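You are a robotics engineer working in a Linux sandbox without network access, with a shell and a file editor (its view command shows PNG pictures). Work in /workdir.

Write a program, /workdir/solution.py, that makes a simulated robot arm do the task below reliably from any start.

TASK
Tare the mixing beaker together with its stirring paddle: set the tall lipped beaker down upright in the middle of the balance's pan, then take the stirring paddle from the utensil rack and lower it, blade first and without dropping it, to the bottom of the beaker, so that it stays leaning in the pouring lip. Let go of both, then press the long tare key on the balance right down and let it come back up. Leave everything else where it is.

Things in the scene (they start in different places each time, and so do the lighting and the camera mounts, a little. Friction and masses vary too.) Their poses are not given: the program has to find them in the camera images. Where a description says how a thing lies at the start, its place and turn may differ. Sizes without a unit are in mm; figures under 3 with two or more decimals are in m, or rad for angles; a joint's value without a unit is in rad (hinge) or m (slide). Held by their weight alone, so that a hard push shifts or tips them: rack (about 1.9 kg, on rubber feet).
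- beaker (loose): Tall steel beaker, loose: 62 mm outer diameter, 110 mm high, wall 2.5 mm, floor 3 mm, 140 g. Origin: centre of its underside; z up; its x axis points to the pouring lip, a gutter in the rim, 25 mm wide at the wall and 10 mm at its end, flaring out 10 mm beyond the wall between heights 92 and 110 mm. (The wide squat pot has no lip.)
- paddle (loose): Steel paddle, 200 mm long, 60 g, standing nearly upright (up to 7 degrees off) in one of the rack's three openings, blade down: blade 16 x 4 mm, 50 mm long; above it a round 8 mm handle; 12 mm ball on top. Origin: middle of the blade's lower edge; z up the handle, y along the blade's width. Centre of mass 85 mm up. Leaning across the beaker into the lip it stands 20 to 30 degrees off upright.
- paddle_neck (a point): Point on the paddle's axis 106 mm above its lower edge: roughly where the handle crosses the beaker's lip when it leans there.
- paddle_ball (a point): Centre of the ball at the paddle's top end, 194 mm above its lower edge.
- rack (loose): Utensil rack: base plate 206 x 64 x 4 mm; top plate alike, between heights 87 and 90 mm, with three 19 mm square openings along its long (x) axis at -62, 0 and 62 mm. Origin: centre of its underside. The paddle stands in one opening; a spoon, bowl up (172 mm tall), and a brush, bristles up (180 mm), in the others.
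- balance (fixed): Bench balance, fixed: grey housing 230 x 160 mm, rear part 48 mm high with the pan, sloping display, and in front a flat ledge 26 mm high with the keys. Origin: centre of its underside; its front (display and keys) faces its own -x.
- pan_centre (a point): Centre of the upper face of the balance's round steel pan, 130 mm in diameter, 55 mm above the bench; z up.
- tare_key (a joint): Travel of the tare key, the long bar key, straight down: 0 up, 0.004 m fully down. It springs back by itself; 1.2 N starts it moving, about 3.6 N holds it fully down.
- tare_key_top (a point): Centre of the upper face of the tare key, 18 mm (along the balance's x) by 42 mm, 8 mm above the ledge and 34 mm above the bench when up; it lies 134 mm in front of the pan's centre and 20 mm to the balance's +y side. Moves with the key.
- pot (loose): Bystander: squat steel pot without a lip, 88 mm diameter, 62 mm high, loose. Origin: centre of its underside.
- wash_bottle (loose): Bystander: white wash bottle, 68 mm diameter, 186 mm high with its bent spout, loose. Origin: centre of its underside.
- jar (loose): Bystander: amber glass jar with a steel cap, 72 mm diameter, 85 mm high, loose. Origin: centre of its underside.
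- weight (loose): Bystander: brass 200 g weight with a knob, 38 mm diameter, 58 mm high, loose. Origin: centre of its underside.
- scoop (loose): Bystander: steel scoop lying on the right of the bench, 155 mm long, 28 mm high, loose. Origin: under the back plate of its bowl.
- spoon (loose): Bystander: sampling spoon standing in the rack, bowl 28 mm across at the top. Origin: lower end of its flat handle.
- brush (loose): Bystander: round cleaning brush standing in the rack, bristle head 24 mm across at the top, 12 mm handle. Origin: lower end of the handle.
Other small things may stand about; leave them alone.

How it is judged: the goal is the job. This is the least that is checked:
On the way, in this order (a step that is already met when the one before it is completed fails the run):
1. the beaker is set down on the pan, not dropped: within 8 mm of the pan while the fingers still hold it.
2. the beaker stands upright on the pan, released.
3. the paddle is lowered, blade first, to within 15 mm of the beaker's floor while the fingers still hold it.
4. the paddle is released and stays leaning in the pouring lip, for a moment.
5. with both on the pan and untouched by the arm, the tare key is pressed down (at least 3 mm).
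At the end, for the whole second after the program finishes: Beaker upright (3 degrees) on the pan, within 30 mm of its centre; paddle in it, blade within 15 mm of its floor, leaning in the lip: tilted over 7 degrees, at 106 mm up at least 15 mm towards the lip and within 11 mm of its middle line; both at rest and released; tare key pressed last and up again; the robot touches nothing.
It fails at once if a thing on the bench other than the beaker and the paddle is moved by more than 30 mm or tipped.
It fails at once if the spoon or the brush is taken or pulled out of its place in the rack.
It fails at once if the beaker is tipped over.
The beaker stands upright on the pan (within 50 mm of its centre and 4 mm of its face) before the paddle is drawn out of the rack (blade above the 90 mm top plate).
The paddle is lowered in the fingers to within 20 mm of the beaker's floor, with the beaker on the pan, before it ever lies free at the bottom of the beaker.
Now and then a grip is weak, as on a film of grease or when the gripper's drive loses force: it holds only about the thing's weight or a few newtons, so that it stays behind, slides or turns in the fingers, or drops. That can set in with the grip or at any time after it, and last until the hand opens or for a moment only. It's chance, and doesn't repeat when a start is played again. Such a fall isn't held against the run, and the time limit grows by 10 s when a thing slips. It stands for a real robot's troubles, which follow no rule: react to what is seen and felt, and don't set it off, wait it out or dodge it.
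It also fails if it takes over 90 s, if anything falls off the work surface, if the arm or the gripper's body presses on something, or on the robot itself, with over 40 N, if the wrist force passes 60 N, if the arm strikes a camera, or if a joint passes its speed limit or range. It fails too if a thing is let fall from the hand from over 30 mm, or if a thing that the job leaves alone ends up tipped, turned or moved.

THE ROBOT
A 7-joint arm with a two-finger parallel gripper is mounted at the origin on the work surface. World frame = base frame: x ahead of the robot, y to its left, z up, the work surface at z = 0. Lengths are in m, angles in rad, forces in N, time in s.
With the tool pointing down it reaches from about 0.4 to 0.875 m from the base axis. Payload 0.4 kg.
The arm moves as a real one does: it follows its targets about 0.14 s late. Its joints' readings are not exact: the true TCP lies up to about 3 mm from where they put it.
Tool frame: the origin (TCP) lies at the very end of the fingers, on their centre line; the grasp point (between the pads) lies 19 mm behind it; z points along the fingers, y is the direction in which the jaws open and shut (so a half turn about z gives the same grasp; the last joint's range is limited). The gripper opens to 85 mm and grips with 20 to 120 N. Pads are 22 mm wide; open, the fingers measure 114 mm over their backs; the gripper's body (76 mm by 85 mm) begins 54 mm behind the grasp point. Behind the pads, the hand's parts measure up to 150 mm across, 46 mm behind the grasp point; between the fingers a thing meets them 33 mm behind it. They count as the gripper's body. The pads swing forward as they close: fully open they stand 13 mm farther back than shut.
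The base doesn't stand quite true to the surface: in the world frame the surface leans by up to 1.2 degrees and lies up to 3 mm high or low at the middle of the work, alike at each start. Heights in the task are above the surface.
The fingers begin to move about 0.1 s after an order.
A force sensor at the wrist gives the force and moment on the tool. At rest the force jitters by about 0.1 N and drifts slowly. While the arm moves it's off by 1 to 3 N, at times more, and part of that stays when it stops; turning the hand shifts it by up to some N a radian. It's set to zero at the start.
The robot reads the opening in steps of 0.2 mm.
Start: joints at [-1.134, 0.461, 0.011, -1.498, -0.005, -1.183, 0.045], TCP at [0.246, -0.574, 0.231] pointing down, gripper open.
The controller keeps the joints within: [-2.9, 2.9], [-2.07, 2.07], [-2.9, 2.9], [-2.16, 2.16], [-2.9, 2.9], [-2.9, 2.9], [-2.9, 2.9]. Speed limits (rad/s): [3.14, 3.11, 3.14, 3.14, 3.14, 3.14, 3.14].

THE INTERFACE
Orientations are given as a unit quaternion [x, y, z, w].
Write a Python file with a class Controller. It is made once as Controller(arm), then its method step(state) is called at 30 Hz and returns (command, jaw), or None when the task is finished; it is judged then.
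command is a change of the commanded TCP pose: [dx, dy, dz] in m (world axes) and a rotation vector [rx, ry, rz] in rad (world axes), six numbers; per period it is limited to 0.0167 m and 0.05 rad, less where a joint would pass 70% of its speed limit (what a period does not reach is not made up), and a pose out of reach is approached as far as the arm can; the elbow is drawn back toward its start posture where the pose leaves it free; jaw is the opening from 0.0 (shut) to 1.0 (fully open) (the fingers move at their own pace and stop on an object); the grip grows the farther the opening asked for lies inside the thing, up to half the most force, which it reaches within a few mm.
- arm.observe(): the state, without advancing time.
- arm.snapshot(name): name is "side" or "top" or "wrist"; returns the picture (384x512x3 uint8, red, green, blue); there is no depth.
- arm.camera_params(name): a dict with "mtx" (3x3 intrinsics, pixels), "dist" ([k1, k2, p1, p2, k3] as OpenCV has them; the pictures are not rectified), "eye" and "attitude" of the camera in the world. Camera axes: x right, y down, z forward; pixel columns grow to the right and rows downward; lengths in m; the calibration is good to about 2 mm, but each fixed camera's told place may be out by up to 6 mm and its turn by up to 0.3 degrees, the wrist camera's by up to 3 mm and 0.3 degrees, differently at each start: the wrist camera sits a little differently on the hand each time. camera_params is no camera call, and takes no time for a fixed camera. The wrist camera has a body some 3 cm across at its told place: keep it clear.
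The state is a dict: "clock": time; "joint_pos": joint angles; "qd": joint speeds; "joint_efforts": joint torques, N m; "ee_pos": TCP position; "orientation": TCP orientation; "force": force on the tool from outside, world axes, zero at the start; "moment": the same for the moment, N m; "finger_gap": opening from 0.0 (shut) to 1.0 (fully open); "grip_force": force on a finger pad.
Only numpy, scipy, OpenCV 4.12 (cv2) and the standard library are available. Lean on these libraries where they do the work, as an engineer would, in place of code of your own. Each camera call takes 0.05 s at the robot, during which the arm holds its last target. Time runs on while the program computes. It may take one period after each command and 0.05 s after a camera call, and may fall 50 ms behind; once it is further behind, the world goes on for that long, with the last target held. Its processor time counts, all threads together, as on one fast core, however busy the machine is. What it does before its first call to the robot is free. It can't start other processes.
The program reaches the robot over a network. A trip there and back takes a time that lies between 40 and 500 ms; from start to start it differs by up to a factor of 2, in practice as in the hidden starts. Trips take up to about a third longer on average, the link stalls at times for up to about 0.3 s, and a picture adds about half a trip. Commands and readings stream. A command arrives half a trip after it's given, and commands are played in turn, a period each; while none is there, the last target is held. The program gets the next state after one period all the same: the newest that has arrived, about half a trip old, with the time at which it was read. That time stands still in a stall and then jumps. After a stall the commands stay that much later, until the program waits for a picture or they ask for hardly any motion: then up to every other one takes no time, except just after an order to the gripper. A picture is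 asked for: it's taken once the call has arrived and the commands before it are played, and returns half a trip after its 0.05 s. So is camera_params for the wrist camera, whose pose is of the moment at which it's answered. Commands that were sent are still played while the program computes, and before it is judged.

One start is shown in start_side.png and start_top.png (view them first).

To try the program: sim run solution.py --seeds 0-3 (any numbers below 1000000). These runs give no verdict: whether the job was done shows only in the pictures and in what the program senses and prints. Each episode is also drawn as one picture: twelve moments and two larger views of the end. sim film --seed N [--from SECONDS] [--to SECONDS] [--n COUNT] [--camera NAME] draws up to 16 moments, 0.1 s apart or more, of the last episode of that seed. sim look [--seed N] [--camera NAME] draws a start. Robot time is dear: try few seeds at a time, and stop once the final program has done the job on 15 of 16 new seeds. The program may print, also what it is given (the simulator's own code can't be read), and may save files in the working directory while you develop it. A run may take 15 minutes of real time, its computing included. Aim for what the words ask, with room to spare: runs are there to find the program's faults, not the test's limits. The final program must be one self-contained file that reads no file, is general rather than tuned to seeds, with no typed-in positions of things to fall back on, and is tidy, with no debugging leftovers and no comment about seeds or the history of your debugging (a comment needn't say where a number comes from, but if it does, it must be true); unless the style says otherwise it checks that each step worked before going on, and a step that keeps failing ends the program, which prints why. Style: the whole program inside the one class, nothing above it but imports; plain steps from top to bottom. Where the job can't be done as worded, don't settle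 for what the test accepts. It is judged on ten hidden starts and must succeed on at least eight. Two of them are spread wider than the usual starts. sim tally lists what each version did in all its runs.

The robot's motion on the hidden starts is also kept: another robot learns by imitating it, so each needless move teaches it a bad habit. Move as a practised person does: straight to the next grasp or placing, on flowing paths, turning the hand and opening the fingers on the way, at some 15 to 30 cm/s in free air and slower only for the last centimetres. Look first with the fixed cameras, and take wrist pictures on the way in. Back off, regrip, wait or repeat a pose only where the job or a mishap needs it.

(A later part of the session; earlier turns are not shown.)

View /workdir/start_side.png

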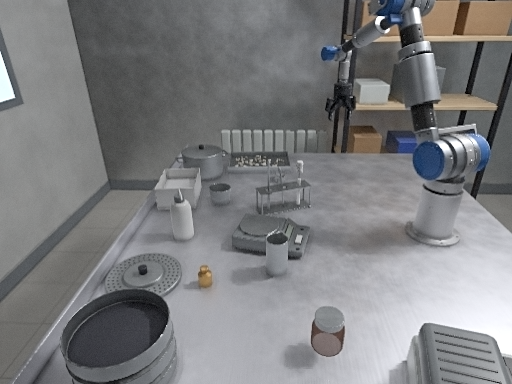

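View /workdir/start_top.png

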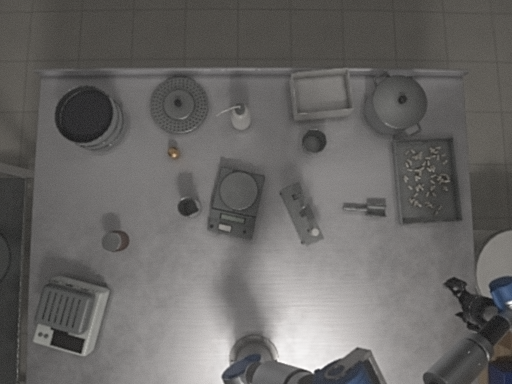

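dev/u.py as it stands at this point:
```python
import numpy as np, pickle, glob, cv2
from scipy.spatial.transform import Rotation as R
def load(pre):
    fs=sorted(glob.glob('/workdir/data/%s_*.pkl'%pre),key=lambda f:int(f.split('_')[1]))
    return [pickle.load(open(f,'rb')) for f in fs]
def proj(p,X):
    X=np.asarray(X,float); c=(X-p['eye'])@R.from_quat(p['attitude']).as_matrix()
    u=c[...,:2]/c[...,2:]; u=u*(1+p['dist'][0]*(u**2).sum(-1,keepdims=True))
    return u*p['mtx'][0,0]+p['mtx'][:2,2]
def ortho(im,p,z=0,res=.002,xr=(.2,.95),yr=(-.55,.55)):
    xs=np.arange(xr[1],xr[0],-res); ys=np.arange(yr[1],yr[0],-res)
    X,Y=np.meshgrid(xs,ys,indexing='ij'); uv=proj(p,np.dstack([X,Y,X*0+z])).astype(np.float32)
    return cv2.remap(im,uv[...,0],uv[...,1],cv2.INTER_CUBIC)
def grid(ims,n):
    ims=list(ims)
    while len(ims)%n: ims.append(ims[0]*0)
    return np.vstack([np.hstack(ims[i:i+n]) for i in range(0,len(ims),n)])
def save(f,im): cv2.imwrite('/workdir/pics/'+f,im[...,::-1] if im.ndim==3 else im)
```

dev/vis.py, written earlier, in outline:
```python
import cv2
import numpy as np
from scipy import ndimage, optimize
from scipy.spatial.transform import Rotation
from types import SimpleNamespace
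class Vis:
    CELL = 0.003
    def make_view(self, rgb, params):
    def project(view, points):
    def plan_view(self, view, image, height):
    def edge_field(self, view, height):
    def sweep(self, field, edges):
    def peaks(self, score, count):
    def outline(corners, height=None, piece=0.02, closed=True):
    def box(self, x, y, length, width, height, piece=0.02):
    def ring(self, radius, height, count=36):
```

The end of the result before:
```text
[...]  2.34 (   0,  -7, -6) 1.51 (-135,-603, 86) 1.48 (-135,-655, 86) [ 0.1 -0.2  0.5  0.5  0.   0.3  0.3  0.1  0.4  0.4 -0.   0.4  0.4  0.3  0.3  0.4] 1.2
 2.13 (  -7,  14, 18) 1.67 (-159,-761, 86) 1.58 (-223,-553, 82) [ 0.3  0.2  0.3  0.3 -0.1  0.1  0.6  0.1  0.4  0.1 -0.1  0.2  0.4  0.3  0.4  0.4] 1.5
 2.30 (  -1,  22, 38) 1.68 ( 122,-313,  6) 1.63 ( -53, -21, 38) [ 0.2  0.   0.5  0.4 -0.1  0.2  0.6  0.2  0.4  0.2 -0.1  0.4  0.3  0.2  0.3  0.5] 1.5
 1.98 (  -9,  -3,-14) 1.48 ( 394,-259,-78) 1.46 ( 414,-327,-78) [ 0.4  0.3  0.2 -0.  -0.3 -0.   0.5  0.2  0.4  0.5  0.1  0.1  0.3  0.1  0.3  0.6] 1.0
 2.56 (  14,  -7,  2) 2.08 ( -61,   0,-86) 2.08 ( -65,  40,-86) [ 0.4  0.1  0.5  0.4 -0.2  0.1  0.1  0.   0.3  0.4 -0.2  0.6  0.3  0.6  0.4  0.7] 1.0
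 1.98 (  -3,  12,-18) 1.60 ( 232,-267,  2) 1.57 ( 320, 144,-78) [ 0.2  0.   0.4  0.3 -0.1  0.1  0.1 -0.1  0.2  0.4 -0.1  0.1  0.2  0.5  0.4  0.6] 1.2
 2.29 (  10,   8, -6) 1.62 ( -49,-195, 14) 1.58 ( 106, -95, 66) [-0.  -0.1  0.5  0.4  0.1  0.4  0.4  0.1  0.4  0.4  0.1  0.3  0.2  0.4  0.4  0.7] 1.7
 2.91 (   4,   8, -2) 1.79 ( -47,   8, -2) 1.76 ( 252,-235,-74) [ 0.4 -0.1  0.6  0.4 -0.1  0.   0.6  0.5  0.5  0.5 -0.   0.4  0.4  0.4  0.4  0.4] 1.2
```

```bash
cd /workdir/dev; cat > t4.py <<'E'
from u import *
from vis import *
np.set_printoptions(precision=2,suppress=True,linewidth=200)
V=Vis()
for im,p,st in pickle.load(open('../data/p1.pkl','rb')):
    Rt=R.from_quat(st['orientation']); print(Rt.inv().apply(p['eye']-st['ee_pos'])*1e3,np.degrees((Rt.inv()*R.from_quat(p['attitude'])).as_rotvec()))
o=[]
D=load('p0')
vs=[V.make_view(d['wrist'],d['wrist_p']) for d in D]
st=D[0]['st'];Rt=R.from_quat(st['orientation'])
for im in [np.median([v.rgb for v in vs],0).astype(np.uint8),vs[0].rgb,vs[5].rgb]:
    im=cv2.resize((255*(im[230:350]/255)**.5).astype(np.uint8),None,fx=3.75,fy=3.75,interpolation=cv2.INTER_CUBIC)
    for s in (1,-1):
        P=np.array([[11,49,-50],[11,49,-13],[11,42.5,-13],[-11,42.5,-13],[-11,42.5,-50]])*[1,s,1]*1e-3
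        uv=(V.project(vs[0],Rt.apply(P)+st['ee_pos'])-[0,230]+.5)*3.75-.5
        cv2.polylines(im,[np.int32(uv)],False,(255,0,0))
    o.append(im)
save('a.png',np.vstack(o))
E
python t4.py
```

View /workdir/pics/a.png

```text
[  66.03   11.42 -142.33] [-11.87 -11.98  89.52]
[  66.05   11.39 -142.38] [-11.87 -11.98  89.52]
[  66.02   11.38 -142.43] [-11.87 -11.97  89.52]
[  66.09   11.37 -142.31] [-11.87 -11.98  89.52]
[  66.03   11.37 -142.36] [-11.87 -11.98  89.51]
[  66.03   11.39 -142.4 ] [-11.86 -11.98  89.51]
[  66.04   11.39 -142.38] [-11.87 -11.98  89.52]
[  66.05   11.39 -142.37] [-11.87 -11.98  89.52]
[  66.05   11.39 -142.38] [-11.87 -11.98  89.51]
[  66.04   11.39 -142.37] [-11.87 -11.98  89.52]
```

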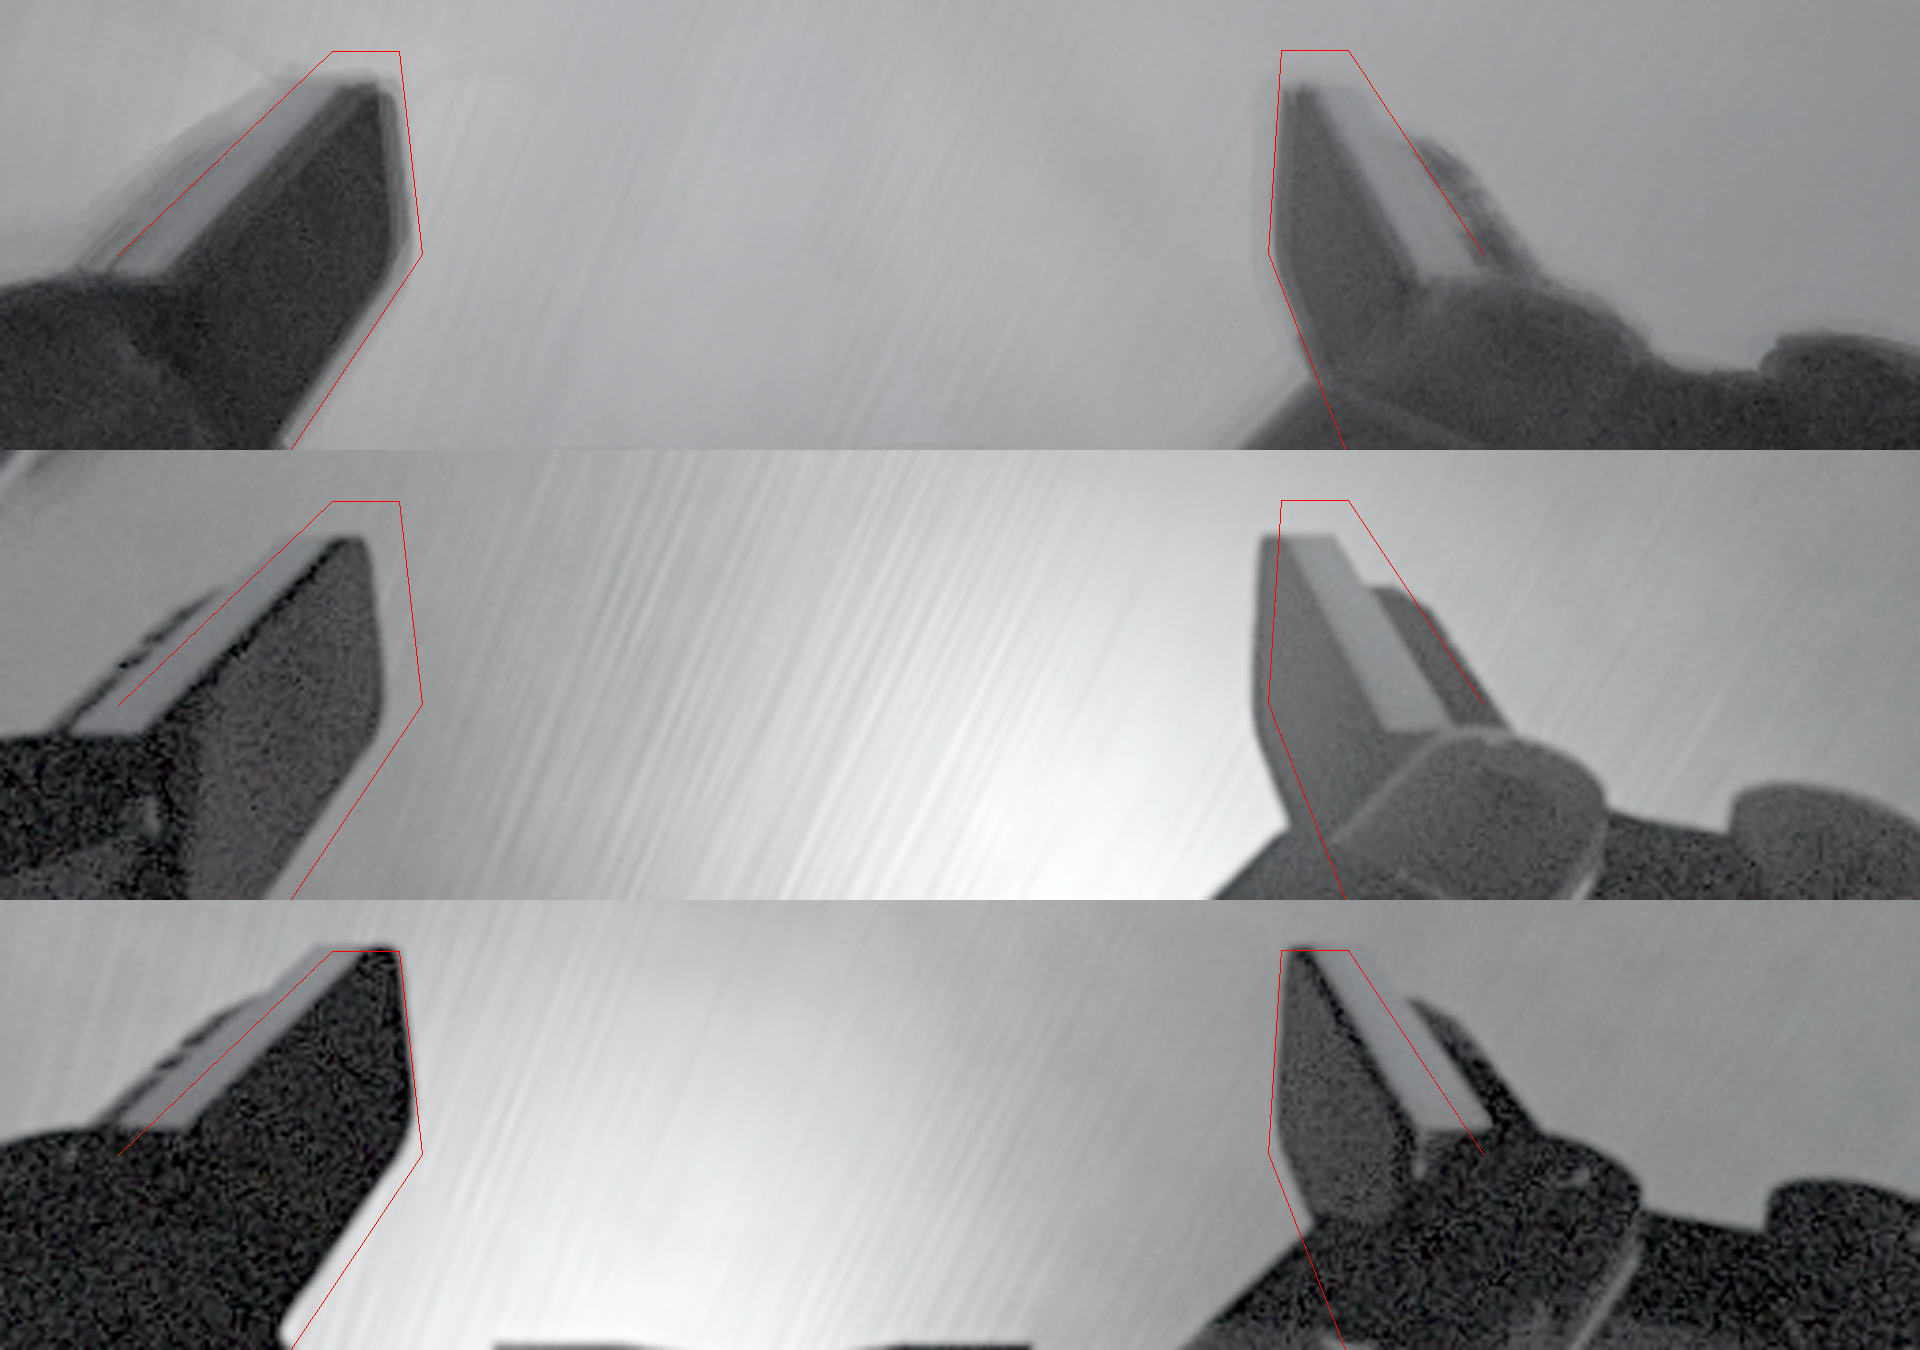

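```bash
cd /workdir/dev; cat > fk.py <<'E'
from u import *
from scipy.optimize import least_squares
S=[d[2] for f in ('p1','p1a') for d in pickle.load(open('../data/%s.pkl'%f,'rb'))]
def fk(q,L):
    p=np.zeros(3); r=R.identity()
    for a,ax,off in zip(q*[1,1,1,-1,1,-1,1],'zyzyzyz',[(0,0,L[0]),(0,0,0),(0,0,L[1]),(L[4],0,0),(L[5],0,L[2]),(0,0,0),(0,0,0)]):
        p=p+r.apply(off); r=r*R.from_euler(ax,a)
    return p+r.apply([0,0,L[3]]),r
o=least_squares(lambda L:np.concatenate([fk(s['joint_pos'],L)[0]-s['ee_pos'] for s in S]),[.3,.4,.4,.3,0,0])
print(o.x.round(4),np.abs(o.fun).max())
E
python fk.py
cat > /workdir/dev/vis.py <<'E'
from types import SimpleNamespace

import cv2
import numpy as np
from scipy import ndimage, optimize
from scipy.spatial.transform import Rotation


class Vis:
    SLOTS = (-0.062, 0.0, 0.062)
    KEY = np.array([-0.134, 0.020, 0.034])
    def make_view(self, rgb, K, dist, eye, rot):
        grey = cv2.undistort(rgb.astype(np.float32).mean(axis=2), K, dist)
        gy, gx = np.gradient(cv2.GaussianBlur(grey, (0, 0), 0.7))
        return SimpleNamespace(slope=np.dstack([gx, gy]), K=K, eye=eye, rot=rot, rgb=cv2.undistort(rgb,K,dist))

    @staticmethod
    def project(view, points):
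        uvw = (points.reshape(-1, 3) - view.eye) @ (view.rot @ view.K.T)
        return (uvw[:, :2] / uvw[:, 2:]).astype(np.float32).reshape(*points.shape[:-1], 2)

    @staticmethod
    def placed(points, poses):
        """Points of a thing in the world, for each pose (x, y, z, yaw)."""
        poses = np.asarray(poses)
        turn = Rotation.from_rotvec(poses[..., 3:] * [0, 0, -1]).as_matrix()
        moved = np.reshape(points, (-1, 3)) @ turn + poses[..., None, :3]
        return moved.reshape(poses.shape[:-1] + np.shape(points))

    @staticmethod
    def edges(corners, height=None, piece=0.02):
        corners = np.array(corners, float)
        if height is not None:
            corners = np.c_[corners, np.full(len(corners), height)]
        runs = [np.linspace(a, b, int(np.linalg.norm(b - a) / piece) + 2) for a, b in zip(corners, corners[1:])]
        return np.concatenate([np.stack([run[:-1], run[1:]], axis=1) for run in runs])

    def box(self, x, y, length, width, height, piece=0.02):
        corners = np.array([[1, 1], [-1, 1], [-1, -1], [1, -1], [1, 1]]) * [length / 2, width / 2]
        return self.edges(corners + [x, y], height, piece)

    def arc(self, radius, height, start=0.0, count=32):
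        angles = np.linspace(start, 2 * np.pi - start, count + 1)
        return self.edges(radius * np.c_[np.cos(angles), np.sin(angles)], height)

    def contrast(self, view, edges):
        """Contrast across each edge, -1..1, positive where its left side is brighter."""
        uv = self.project(view, edges)
        start, run = uv[..., 0, :], uv[..., 1, :] - uv[..., 0, :]
        slope = sum(cv2.remap(view.slope, start + share * run, None, cv2.INTER_LINEAR) for share in (0.17, 0.5, 0.83)) / 3
        across = (slope[..., 0] * run[..., 1] - slope[..., 1] * run[..., 0]) / (np.hypot(run[..., 0], run[..., 1]) + 1e-3)
        along = (slope[..., 0] * run[..., 0] + slope[..., 1] * run[..., 1]) / (np.hypot(run[..., 0], run[..., 1]) + 1e-3)
        return across / (np.abs(across) + 2*np.abs(along) + 4.0)

    def score(self, views, model, trials):
        total = 0
        for view in views:
            edges, signs = model(trials, view.eye)
            c = self.contrast(view, edges)
            total = total + np.where(signs == 0, np.abs(c), signs * c).mean(axis=-1)
        return total / len(views)

    def fit(self, views, model, guess, spread, count=1000):
        guess, spread = np.array(guess, float), np.array(spread, float)
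        rng = np.random.default_rng(0)
        cost = lambda u: -self.score(views, model, guess + u.T * spread)
        trials = rng.uniform(-1, 1, (count, len(guess)))
        best = optimize.differential_evolution(cost, [(-1, 1)] * len(guess), init=trials[np.argsort(cost(trials.T))[:60]], maxiter=25, tol=0.002,
                  vectorized=True, updating="deferred", polish=False, seed=0, recombination=0.9, mutation=(0.4,0.8))
        return guess + best.x * spread, -best.fun

    def rigid(self, *parts):
        edges = np.concatenate([part for part, _ in parts])
        signs = np.concatenate([np.full(len(part), sign) for part, sign in parts])
        return lambda poses, eye: (self.placed(edges, poses), signs)

    def models(self):
        self.balance_model = self.rigid((self.arc(0.065, 0.055), 0), (self.box(*self.KEY[:2], 0.018, 0.042, self.KEY[2], 0.011), 1),
            (self.edges([(-0.075, -0.08), (0.075, -0.08), (0.075, 0.08), (-0.075, 0.08)], 0.046, 0.03), 0),
            (self.edges([(-0.12, 0.08), (-0.155, 0.08), (-0.155, -0.08), (-0.12, -0.08)], 0.024, 0.03), 0))
        lip = np.array([(0.0255, -0.0125), (0.0315, -0.0075), (0.0375, -0.003), (0.0375, 0.003), (0.0315, 0.0075), (0.0255, 0.0125)])
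        self.beaker_model = self.rigid((self.arc(0.0285, 0.11, 0.46, 20), -1), (self.edges(lip, 0.11, 0.005), -1),
            (self.arc(0.0315, 0.1095, 0.46, 20), 0), (self.edges(lip*1.09, 0.1095), 0))
        pad = np.array([(0.0105, 0.0435, -0.040), (0.0105, 0.0435, -0.015)]), np.array([(0.0105, 0.048, -0.013), (0.0105, 0.043, -0.013)]),np.array([(0.008, 0.0425, -0.013), (-0.008, 0.0425, -0.013)]),np.array([(-0.0105, 0.0425, -0.016), (-0.0105, 0.0425, -0.028)])
        self.pad_model = self.rigid(*[(self.edges(p*[1,s,1],None,k), g*s) for p,g,k in zip(pad,(-1,1,1,1),(.008,.002,.004,.004)) for s in (1,-1)])

    def rack_model(self, pose, eye):
        """Top plate and openings, with the lower edges of those sides that face the eye."""
        top = np.concatenate([self.box(0, 0, 0.206, 0.064, 0.09, 0.022)] + [self.box(x, 0, 0.019, 0.019, 0.09, 0.01)[:, ::-1] for x in self.SLOTS])
        world = self.placed(top, pose)
        outward = np.cross(world[:, 1] - world[:, 0], [0, 0, 1]); to_eye = eye - world[:, 0]
        facing = (outward * to_eye).sum(1) > 0.25 * np.linalg.norm(outward, axis=1) * np.linalg.norm(to_eye, axis=1)
        outer = np.abs(top[:, :, 1]).max(1) > 0.01
        return self.rigid((top, 0), (top[facing] - [0, 0, 0.003], 0), (top[facing & outer] - [0, 0, 0.089], 0))

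    def paddle_edges(self, ball, low, eye):
        unit = lambda v: v / np.linalg.norm(v, axis=-1, keepdims=True)
        sight = unit(ball - eye)
        side = unit(np.cross(ball - low, sight)); up = np.cross(sight, side)
        ball, low, side, up = (v[:, None] for v in (ball, low, side, up))
        a = np.linspace(-0.8, np.pi + 0.8, 10)[:, None]
        axis = low + np.linspace(0, 0.88, 6)[:, None] * (ball - low)
        runs = [axis + 0.004 * side, ball + 0.006 * (np.cos(a) * side + np.sin(a) * up), axis[:, ::-1] - 0.004 * side]
        return np.concatenate([np.stack([r[:, :-1], r[:, 1:]], axis=2) for r in runs], axis=1), 0
E
cat > t5.py <<'E'
from u import *
from vis import *
import time
cv2.setNumThreads(1)
np.set_printoptions(precision=2,suppress=True,linewidth=200)
V=Vis(); V.models()
mk=lambda im,p: V.make_view(im,p['mtx'],p['dist'],p['eye'],R.from_quat(p['attitude']).as_matrix())
def draw(v,model,x,k=1.25,im=None):
    if im is None: im=cv2.resize(v.rgb,None,fx=k,fy=k,interpolation=cv2.INTER_CUBIC)
    for e in (V.project(v,model(np.array([x]),v.eye)[0][0])+.5)*k-.5: cv2.circle(im,np.int32(e.mean(0)*16),12,(255,0,0),-1,cv2.LINE_AA,4)
    return im
D=pickle.load(open('../data/p1.pkl','rb'))
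im,p,st=D[5]; Rt=R.from_quat(st['orientation']); eye=Rt.inv().apply(p['eye']-st['ee_pos']); rot=(Rt.inv()*R.from_quat(p['attitude'])).as_matrix()
for im in [d['wrist'] for d in load('p0')]+[d[0] for d in D[:9]]:
    t=time.time();v=V.make_view(im,p['mtx'],p['dist'],eye,rot)
    x,s=V.fit([v],V.pad_model,[0]*4,[.007,.006,.007,.001],2000); print(x*1e3,round(s,2),round(time.time()-t,3))
off=x[:3]; o=[draw(v,V.pad_model,x)]
def wv(i):
    im,p,st=D[i]; v=mk(im,p); v.eye=v.eye-R.from_quat(st['orientation']).apply(off); return v
for i in (0,1,2,3,5):
    v=wv(i); g=[.425,-.265,0,.3]; m=V.rack_model(g,v.eye);t=time.time()
    x,s=V.fit([v],m,g,[.015,.015,.008,.08],2000); print(x*1e3,s,time.time()-t); im=draw(v,m,x)
    for sl in V.SLOTS:
        pm=lambda T,eye: V.paddle_edges(np.c_[T[:,:2],T[:,0]*0+x[2]+.198],np.c_[T[:,2:],T[:,0]*0+x[2]+.09],eye)
        c=V.placed(np.array([sl,0,0]),x)[:2];t=time.time()
        y,s=V.fit([v],pm,[*c,*c],[.02,.02,.006,.006],2000); print('    ',(y-[*c,*c])*1e3,s,time.time()-t); draw(v,pm,y,im=im)
    o.append(im)
v=wv(6);t=time.time(); x,s=V.fit([v],V.balance_model,[.575,.005,0,-.22],[.015,.015,.008,.06]);print(x*1e3,s,time.time()-t); o.append(draw(v,V.balance_model,x))
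for i in (7,8):
    v=wv(i);t=time.time(); x,s=V.fit([v],V.beaker_model,[.616,.217,0,0],[.015,.015,.008,np.pi],3000);print(x*1e3,s,time.time()-t); o.append(draw(v,V.beaker_model,x))
save('a.png',grid(o,3))
E
OMP_NUM_THREADS=1 python t5.py
```

View /workdir/pics/a.png

```text
[ 0.1203  0.4937  0.3798  0.2889  0.0155 -0.1121] 0.028806875844643087
[ 1.45 -2.04 -6.46 -0.37] 0.18 0.163
[ 1.08  0.83 -6.99  0.63] 0.18 0.13
[-2.33  1.36 -0.14  0.99] 0.18 0.12
[-5.59  3.66  0.24  0.97] 0.14 0.126
[ 0.68 -2.11  1.29 -0.99] 0.17 0.135
[ 4.8   0.47 -5.01  0.97] 0.14 0.142
[-0.11 -1.13 -3.03 -0.95] 0.18 0.14
[ 5.37  3.93 -4.87 -0.6 ] 0.14 0.117
[-5.79  1.93  2.25  0.33] 0.11 0.132
[ 2.5   0.92 -6.75  0.99] 0.18 0.133
[ 1.12 -1.82 -4.98 -0.9 ] 0.2 0.125
[-3.71 -2.31 -4.86  0.37] 0.1 0.136
[ 1.12  0.74 -2.69  0.87] 0.23 0.131
[ 2.68  1.24 -6.94  0.75] 0.16 0.16
[-7.    4.35  5.81 -0.19] 0.13 0.174
[ 0.35 -1.72 -2.66  0.84] 0.12 0.151
[ 1.01  0.84 -6.99 -0.95] 0.23 0.135
[ 0.95  0.93 -6.85 -0.99] 0.22 0.12
[ 0.69 -1.9  -4.47 -0.16] 0.15 0.137
[ 1.03  0.88 -6.88 -0.46] 0.16 0.146
[ 0.89  0.86 -6.39  0.91] 0.19 0.128
[ 1.18  0.93 -6.87  0.45] 0.21 0.127
[-6.54  3.94  3.94 -0.06] 0.15 0.11
[-6.75  4.2   6.99  0.87] 0.17 0.143
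[-6.46  3.99  3.56  0.52] 0.15 0.116
[ 422.09 -267.64   -4.65  270.69] 0.4547982994516037 0.16300153732299805
     [-16.22 -12.12   5.2    5.7 ] 0.26615452766418457 0.11422228813171387
     [5.31 4.41 4.87 0.59] 0.8181480765342712 0.0716404914855957
     [ -4.82 -18.09  -3.64  -0.07] 0.3878444731235504 0.06284976005554199
[ 427.58 -270.5     7.97  274.84] 0.4023136451225063 0.12221670150756836
     [19.99 -6.41 -3.77  1.18] 0.3427163064479828 0.1058502197265625
     [-0.14 -0.44 -0.88  0.68] 0.7287235260009766 0.07338881492614746
     [-13.   -19.32  -4.78   3.07] 0.35812997817993164 0.10851073265075684
[ 425.73 -263.31    7.98  277.6 ] 0.409826381032838 0.12043213844299316
     [-18.34   7.76   1.44   5.64] 0.2062915861606598 0.09671568870544434
     [ 0.6  -0.88  5.94  0.83] 0.316824346780777 0.11640691757202148
     [ 1.72 -6.59 -0.8  -6.  ] 0.312099426984787 0.10622835159301758
[ 425.71 -271.59    5.27  275.38] 0.5207818855788224 0.13976263999938965
     [19.98 -5.77  0.7  -0.6 ] 0.3225451111793518 0.10874390602111816
     [ 0.62  0.4   0.27 -1.69] 0.8678056597709656 0.0929098129272461
     [  1.48 -18.57   2.91   2.1 ] 0.34592893719673157 0.118133544921875
[ 426.07 -268.71    5.95  276.08] 0.5282988747532823 0.1308610439300537
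     [ 20.   -13.66   1.01   1.57] 0.3549981117248535 0.1111290454864502
     [  3.36 -18.75  -1.15   5.27] 0.5146050453186035 0.07362198829650879
     [ 15.86 -14.06  -1.16  -5.75] 0.366077184677124 0.09781312942504883
[ 576.87    7.86    5.72 -243.37] 0.6318577591122853 0.08803009986877441
[ 617.03  214.65    6.18 1895.92] 0.5448025242446668 0.1373133659362793
[ 619.43  215.21    7.99 1990.87] 0.4946764010597359 0.1729121208190918
```

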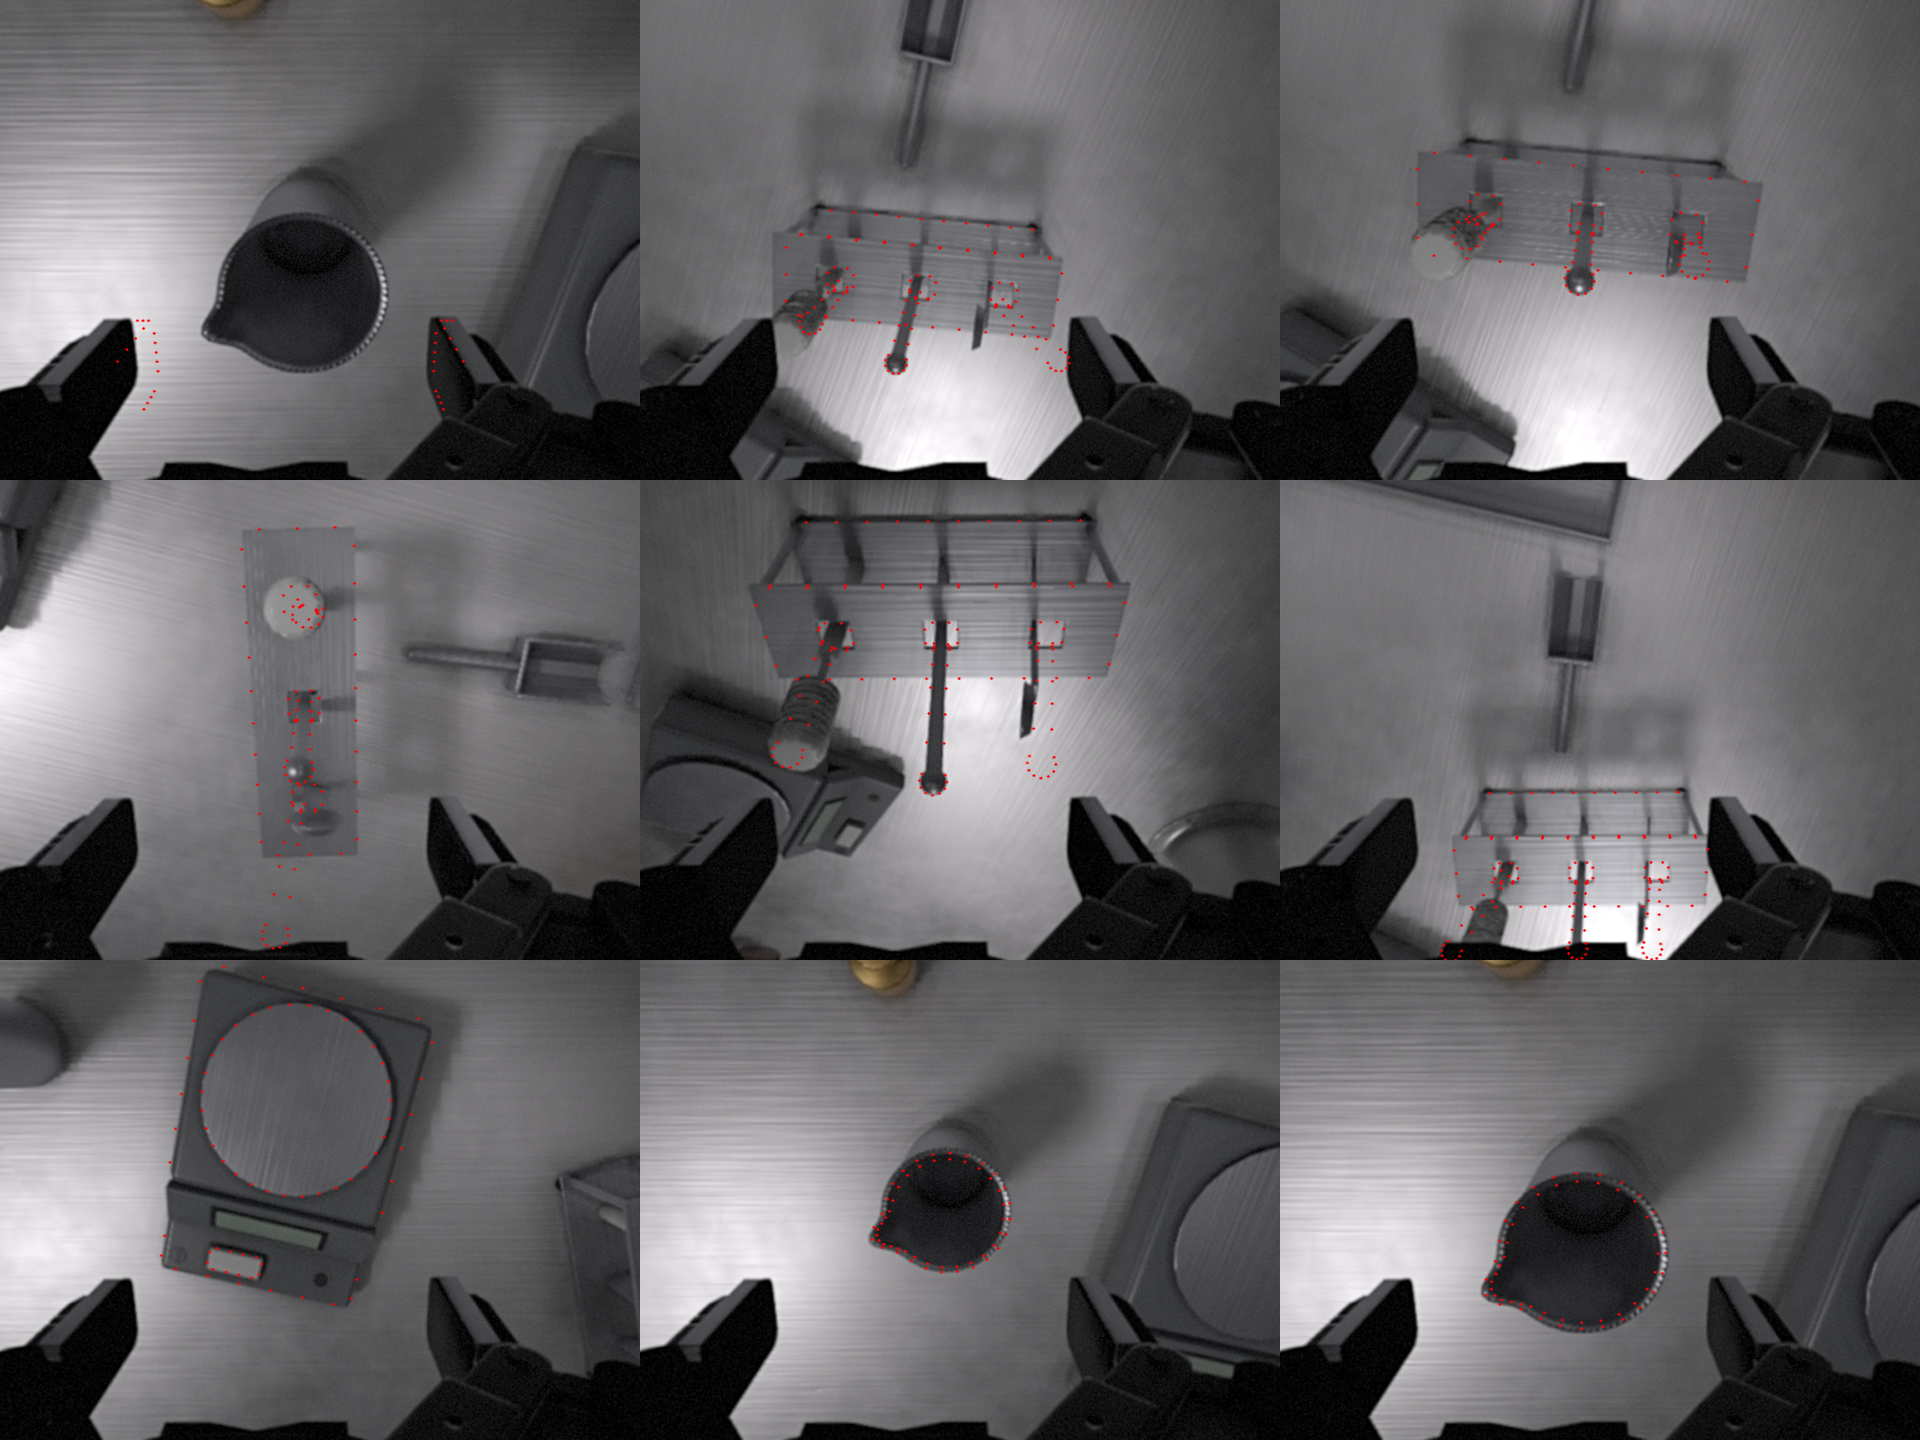

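```bash
cd /workdir/dev; python - <<'E'
s=open('vis.py').read()
s=s.replace("(-1,1,1,1)","(-1,-1,-1,-1)")
a=s.index("    def contrast("); b=s.index("    def rigid(")
s=s[:a]+'''    def slopes(self, view, uv):
        """Mean grey slope across (rising to the left) and along each edge of the picture."""
        start, run = uv[..., 0, :], uv[..., 1, :] - uv[..., 0, :]
        slope = sum(cv2.remap(view.slope, start + share * run, None, cv2.INTER_LINEAR) for share in (0.17, 0.5, 0.83))
        length = 3 * np.hypot(run[..., 0], run[..., 1]) + 1e-3
        return ((slope[..., 0] * run[..., 1] - slope[..., 1] * run[..., 0]) / length,
                (slope[..., 0] * run[..., 0] + slope[..., 1] * run[..., 1]) / length)

    def score(self, views, model, trials):
        total = 0
        for view in views:
            edges, signs = model(trials, view.eye)
            across, along = self.slopes(view, self.project(view, edges))
            contrast = across / (np.abs(across) + 2 * np.abs(along) + 3.0)
            total = total + np.where(signs == 0, np.abs(contrast), signs * contrast).mean(axis=-1)
        return total / len(views)

    def fit(self, views, model, guess, spread, count=1500):
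        guess, spread = np.array(guess, float), np.array(spread, float)
        cost = lambda u: -self.score(views, model, guess + u.T * spread)
        trials = np.random.default_rng(0).uniform(-1, 1, (count, len(guess)))
        best = optimize.differential_evolution(cost, [(-1, 1)] * len(guess), "currenttobest1bin", init=trials[np.argsort(cost(trials.T))[:60]], maxiter=20, tol=0.01,
                  vectorized=True, updating="deferred", polish=False, seed=0, recombination=0.9, mutation=(0.5,1.0))
        x = guess + best.x * spread
        for _ in range(2):
            x = self.polish(views, model, x, spread)
        return x, self.score(views, model, x[None])[0]

    def polish(self, views, model, guess, spread):
        shifts = np.linspace(-2, 2, 21, dtype=np.float32)
        rows, misses = [], []
        for view in views:
            edges, signs = model(np.vstack([guess, guess + 0.01 * np.diag(spread)]), view.eye)
            uv = self.project(view, edges)
            run = uv[0, :, 1] - uv[0, :, 0]
            normal = run[:, ::-1] * np.float32([1, -1]) / (np.linalg.norm(run, axis=1, keepdims=True) + 1e-3)
            across, _ = self.slopes(view, uv[0] + shifts[:, None, None, None] * normal[:, None])
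            across = ndimage.gaussian_filter1d(np.where(signs == 0, np.abs(across), signs * across), 1.5, axis=0)
            peak, miss = across.max(axis=0).clip(0), shifts[across.argmax(axis=0)]
            weight = peak / (peak + 3.0) * (np.abs(miss) < 2)
            rows.append(((uv[1:] - uv[0]).mean(axis=2) * normal).sum(axis=2).T / 0.01 * weight[:, None])
            misses.append(miss * weight)
        rows, misses = np.vstack(rows + [np.eye(len(guess))]), np.concatenate(misses + [np.zeros(len(guess))])
        step = optimize.least_squares(lambda u: rows @ u - misses, np.zeros(len(guess)), lambda u: rows.copy(), loss="soft_l1", f_scale=0.3, max_nfev=8)
        return guess + step.x * spread

'''+s[b:]
open('vis.py','w').write(s)
E
OMP_NUM_THREADS=1 python t5.py
```

View /workdir/pics/a.png

```text
Traceback (most recent call last):
TypeError: Vis.fit.<locals>.<lambda>() takes 1 positional argument but 18 were given

The above exception was the direct cause of the following exception:

Traceback (most recent call last):
TypeError: The map-like callable must be of the form f(func, iterable)

The above exception was the direct cause of the following exception:

Traceback (most recent call last):
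  File "/workdir/dev/t5.py", line 16, in <module>
    x,s=V.fit([v],V.pad_model,[0]*4,[.007,.006,.007,.001],2000); print(x*1e3,round(s,2),round(time.time()-t,3))
        ~~~~~^^^^^^^^^^^^^^^^^^^^^^^^^^^^^^^^^^^^^^^^^^^^^^^^^^
  File "/workdir/dev/vis.py", line 67, in fit
    best = optimize.differential_evolution(cost, [(-1, 1)] * len(guess), "currenttobest1bin", init=trials[np.argsort(cost(trials.T))[:60]], maxiter=20, tol=0.01,
RuntimeError: The map-like callable must be of the form f(func, iterable), returning a sequence of numbers the same length as 'iterable'
```

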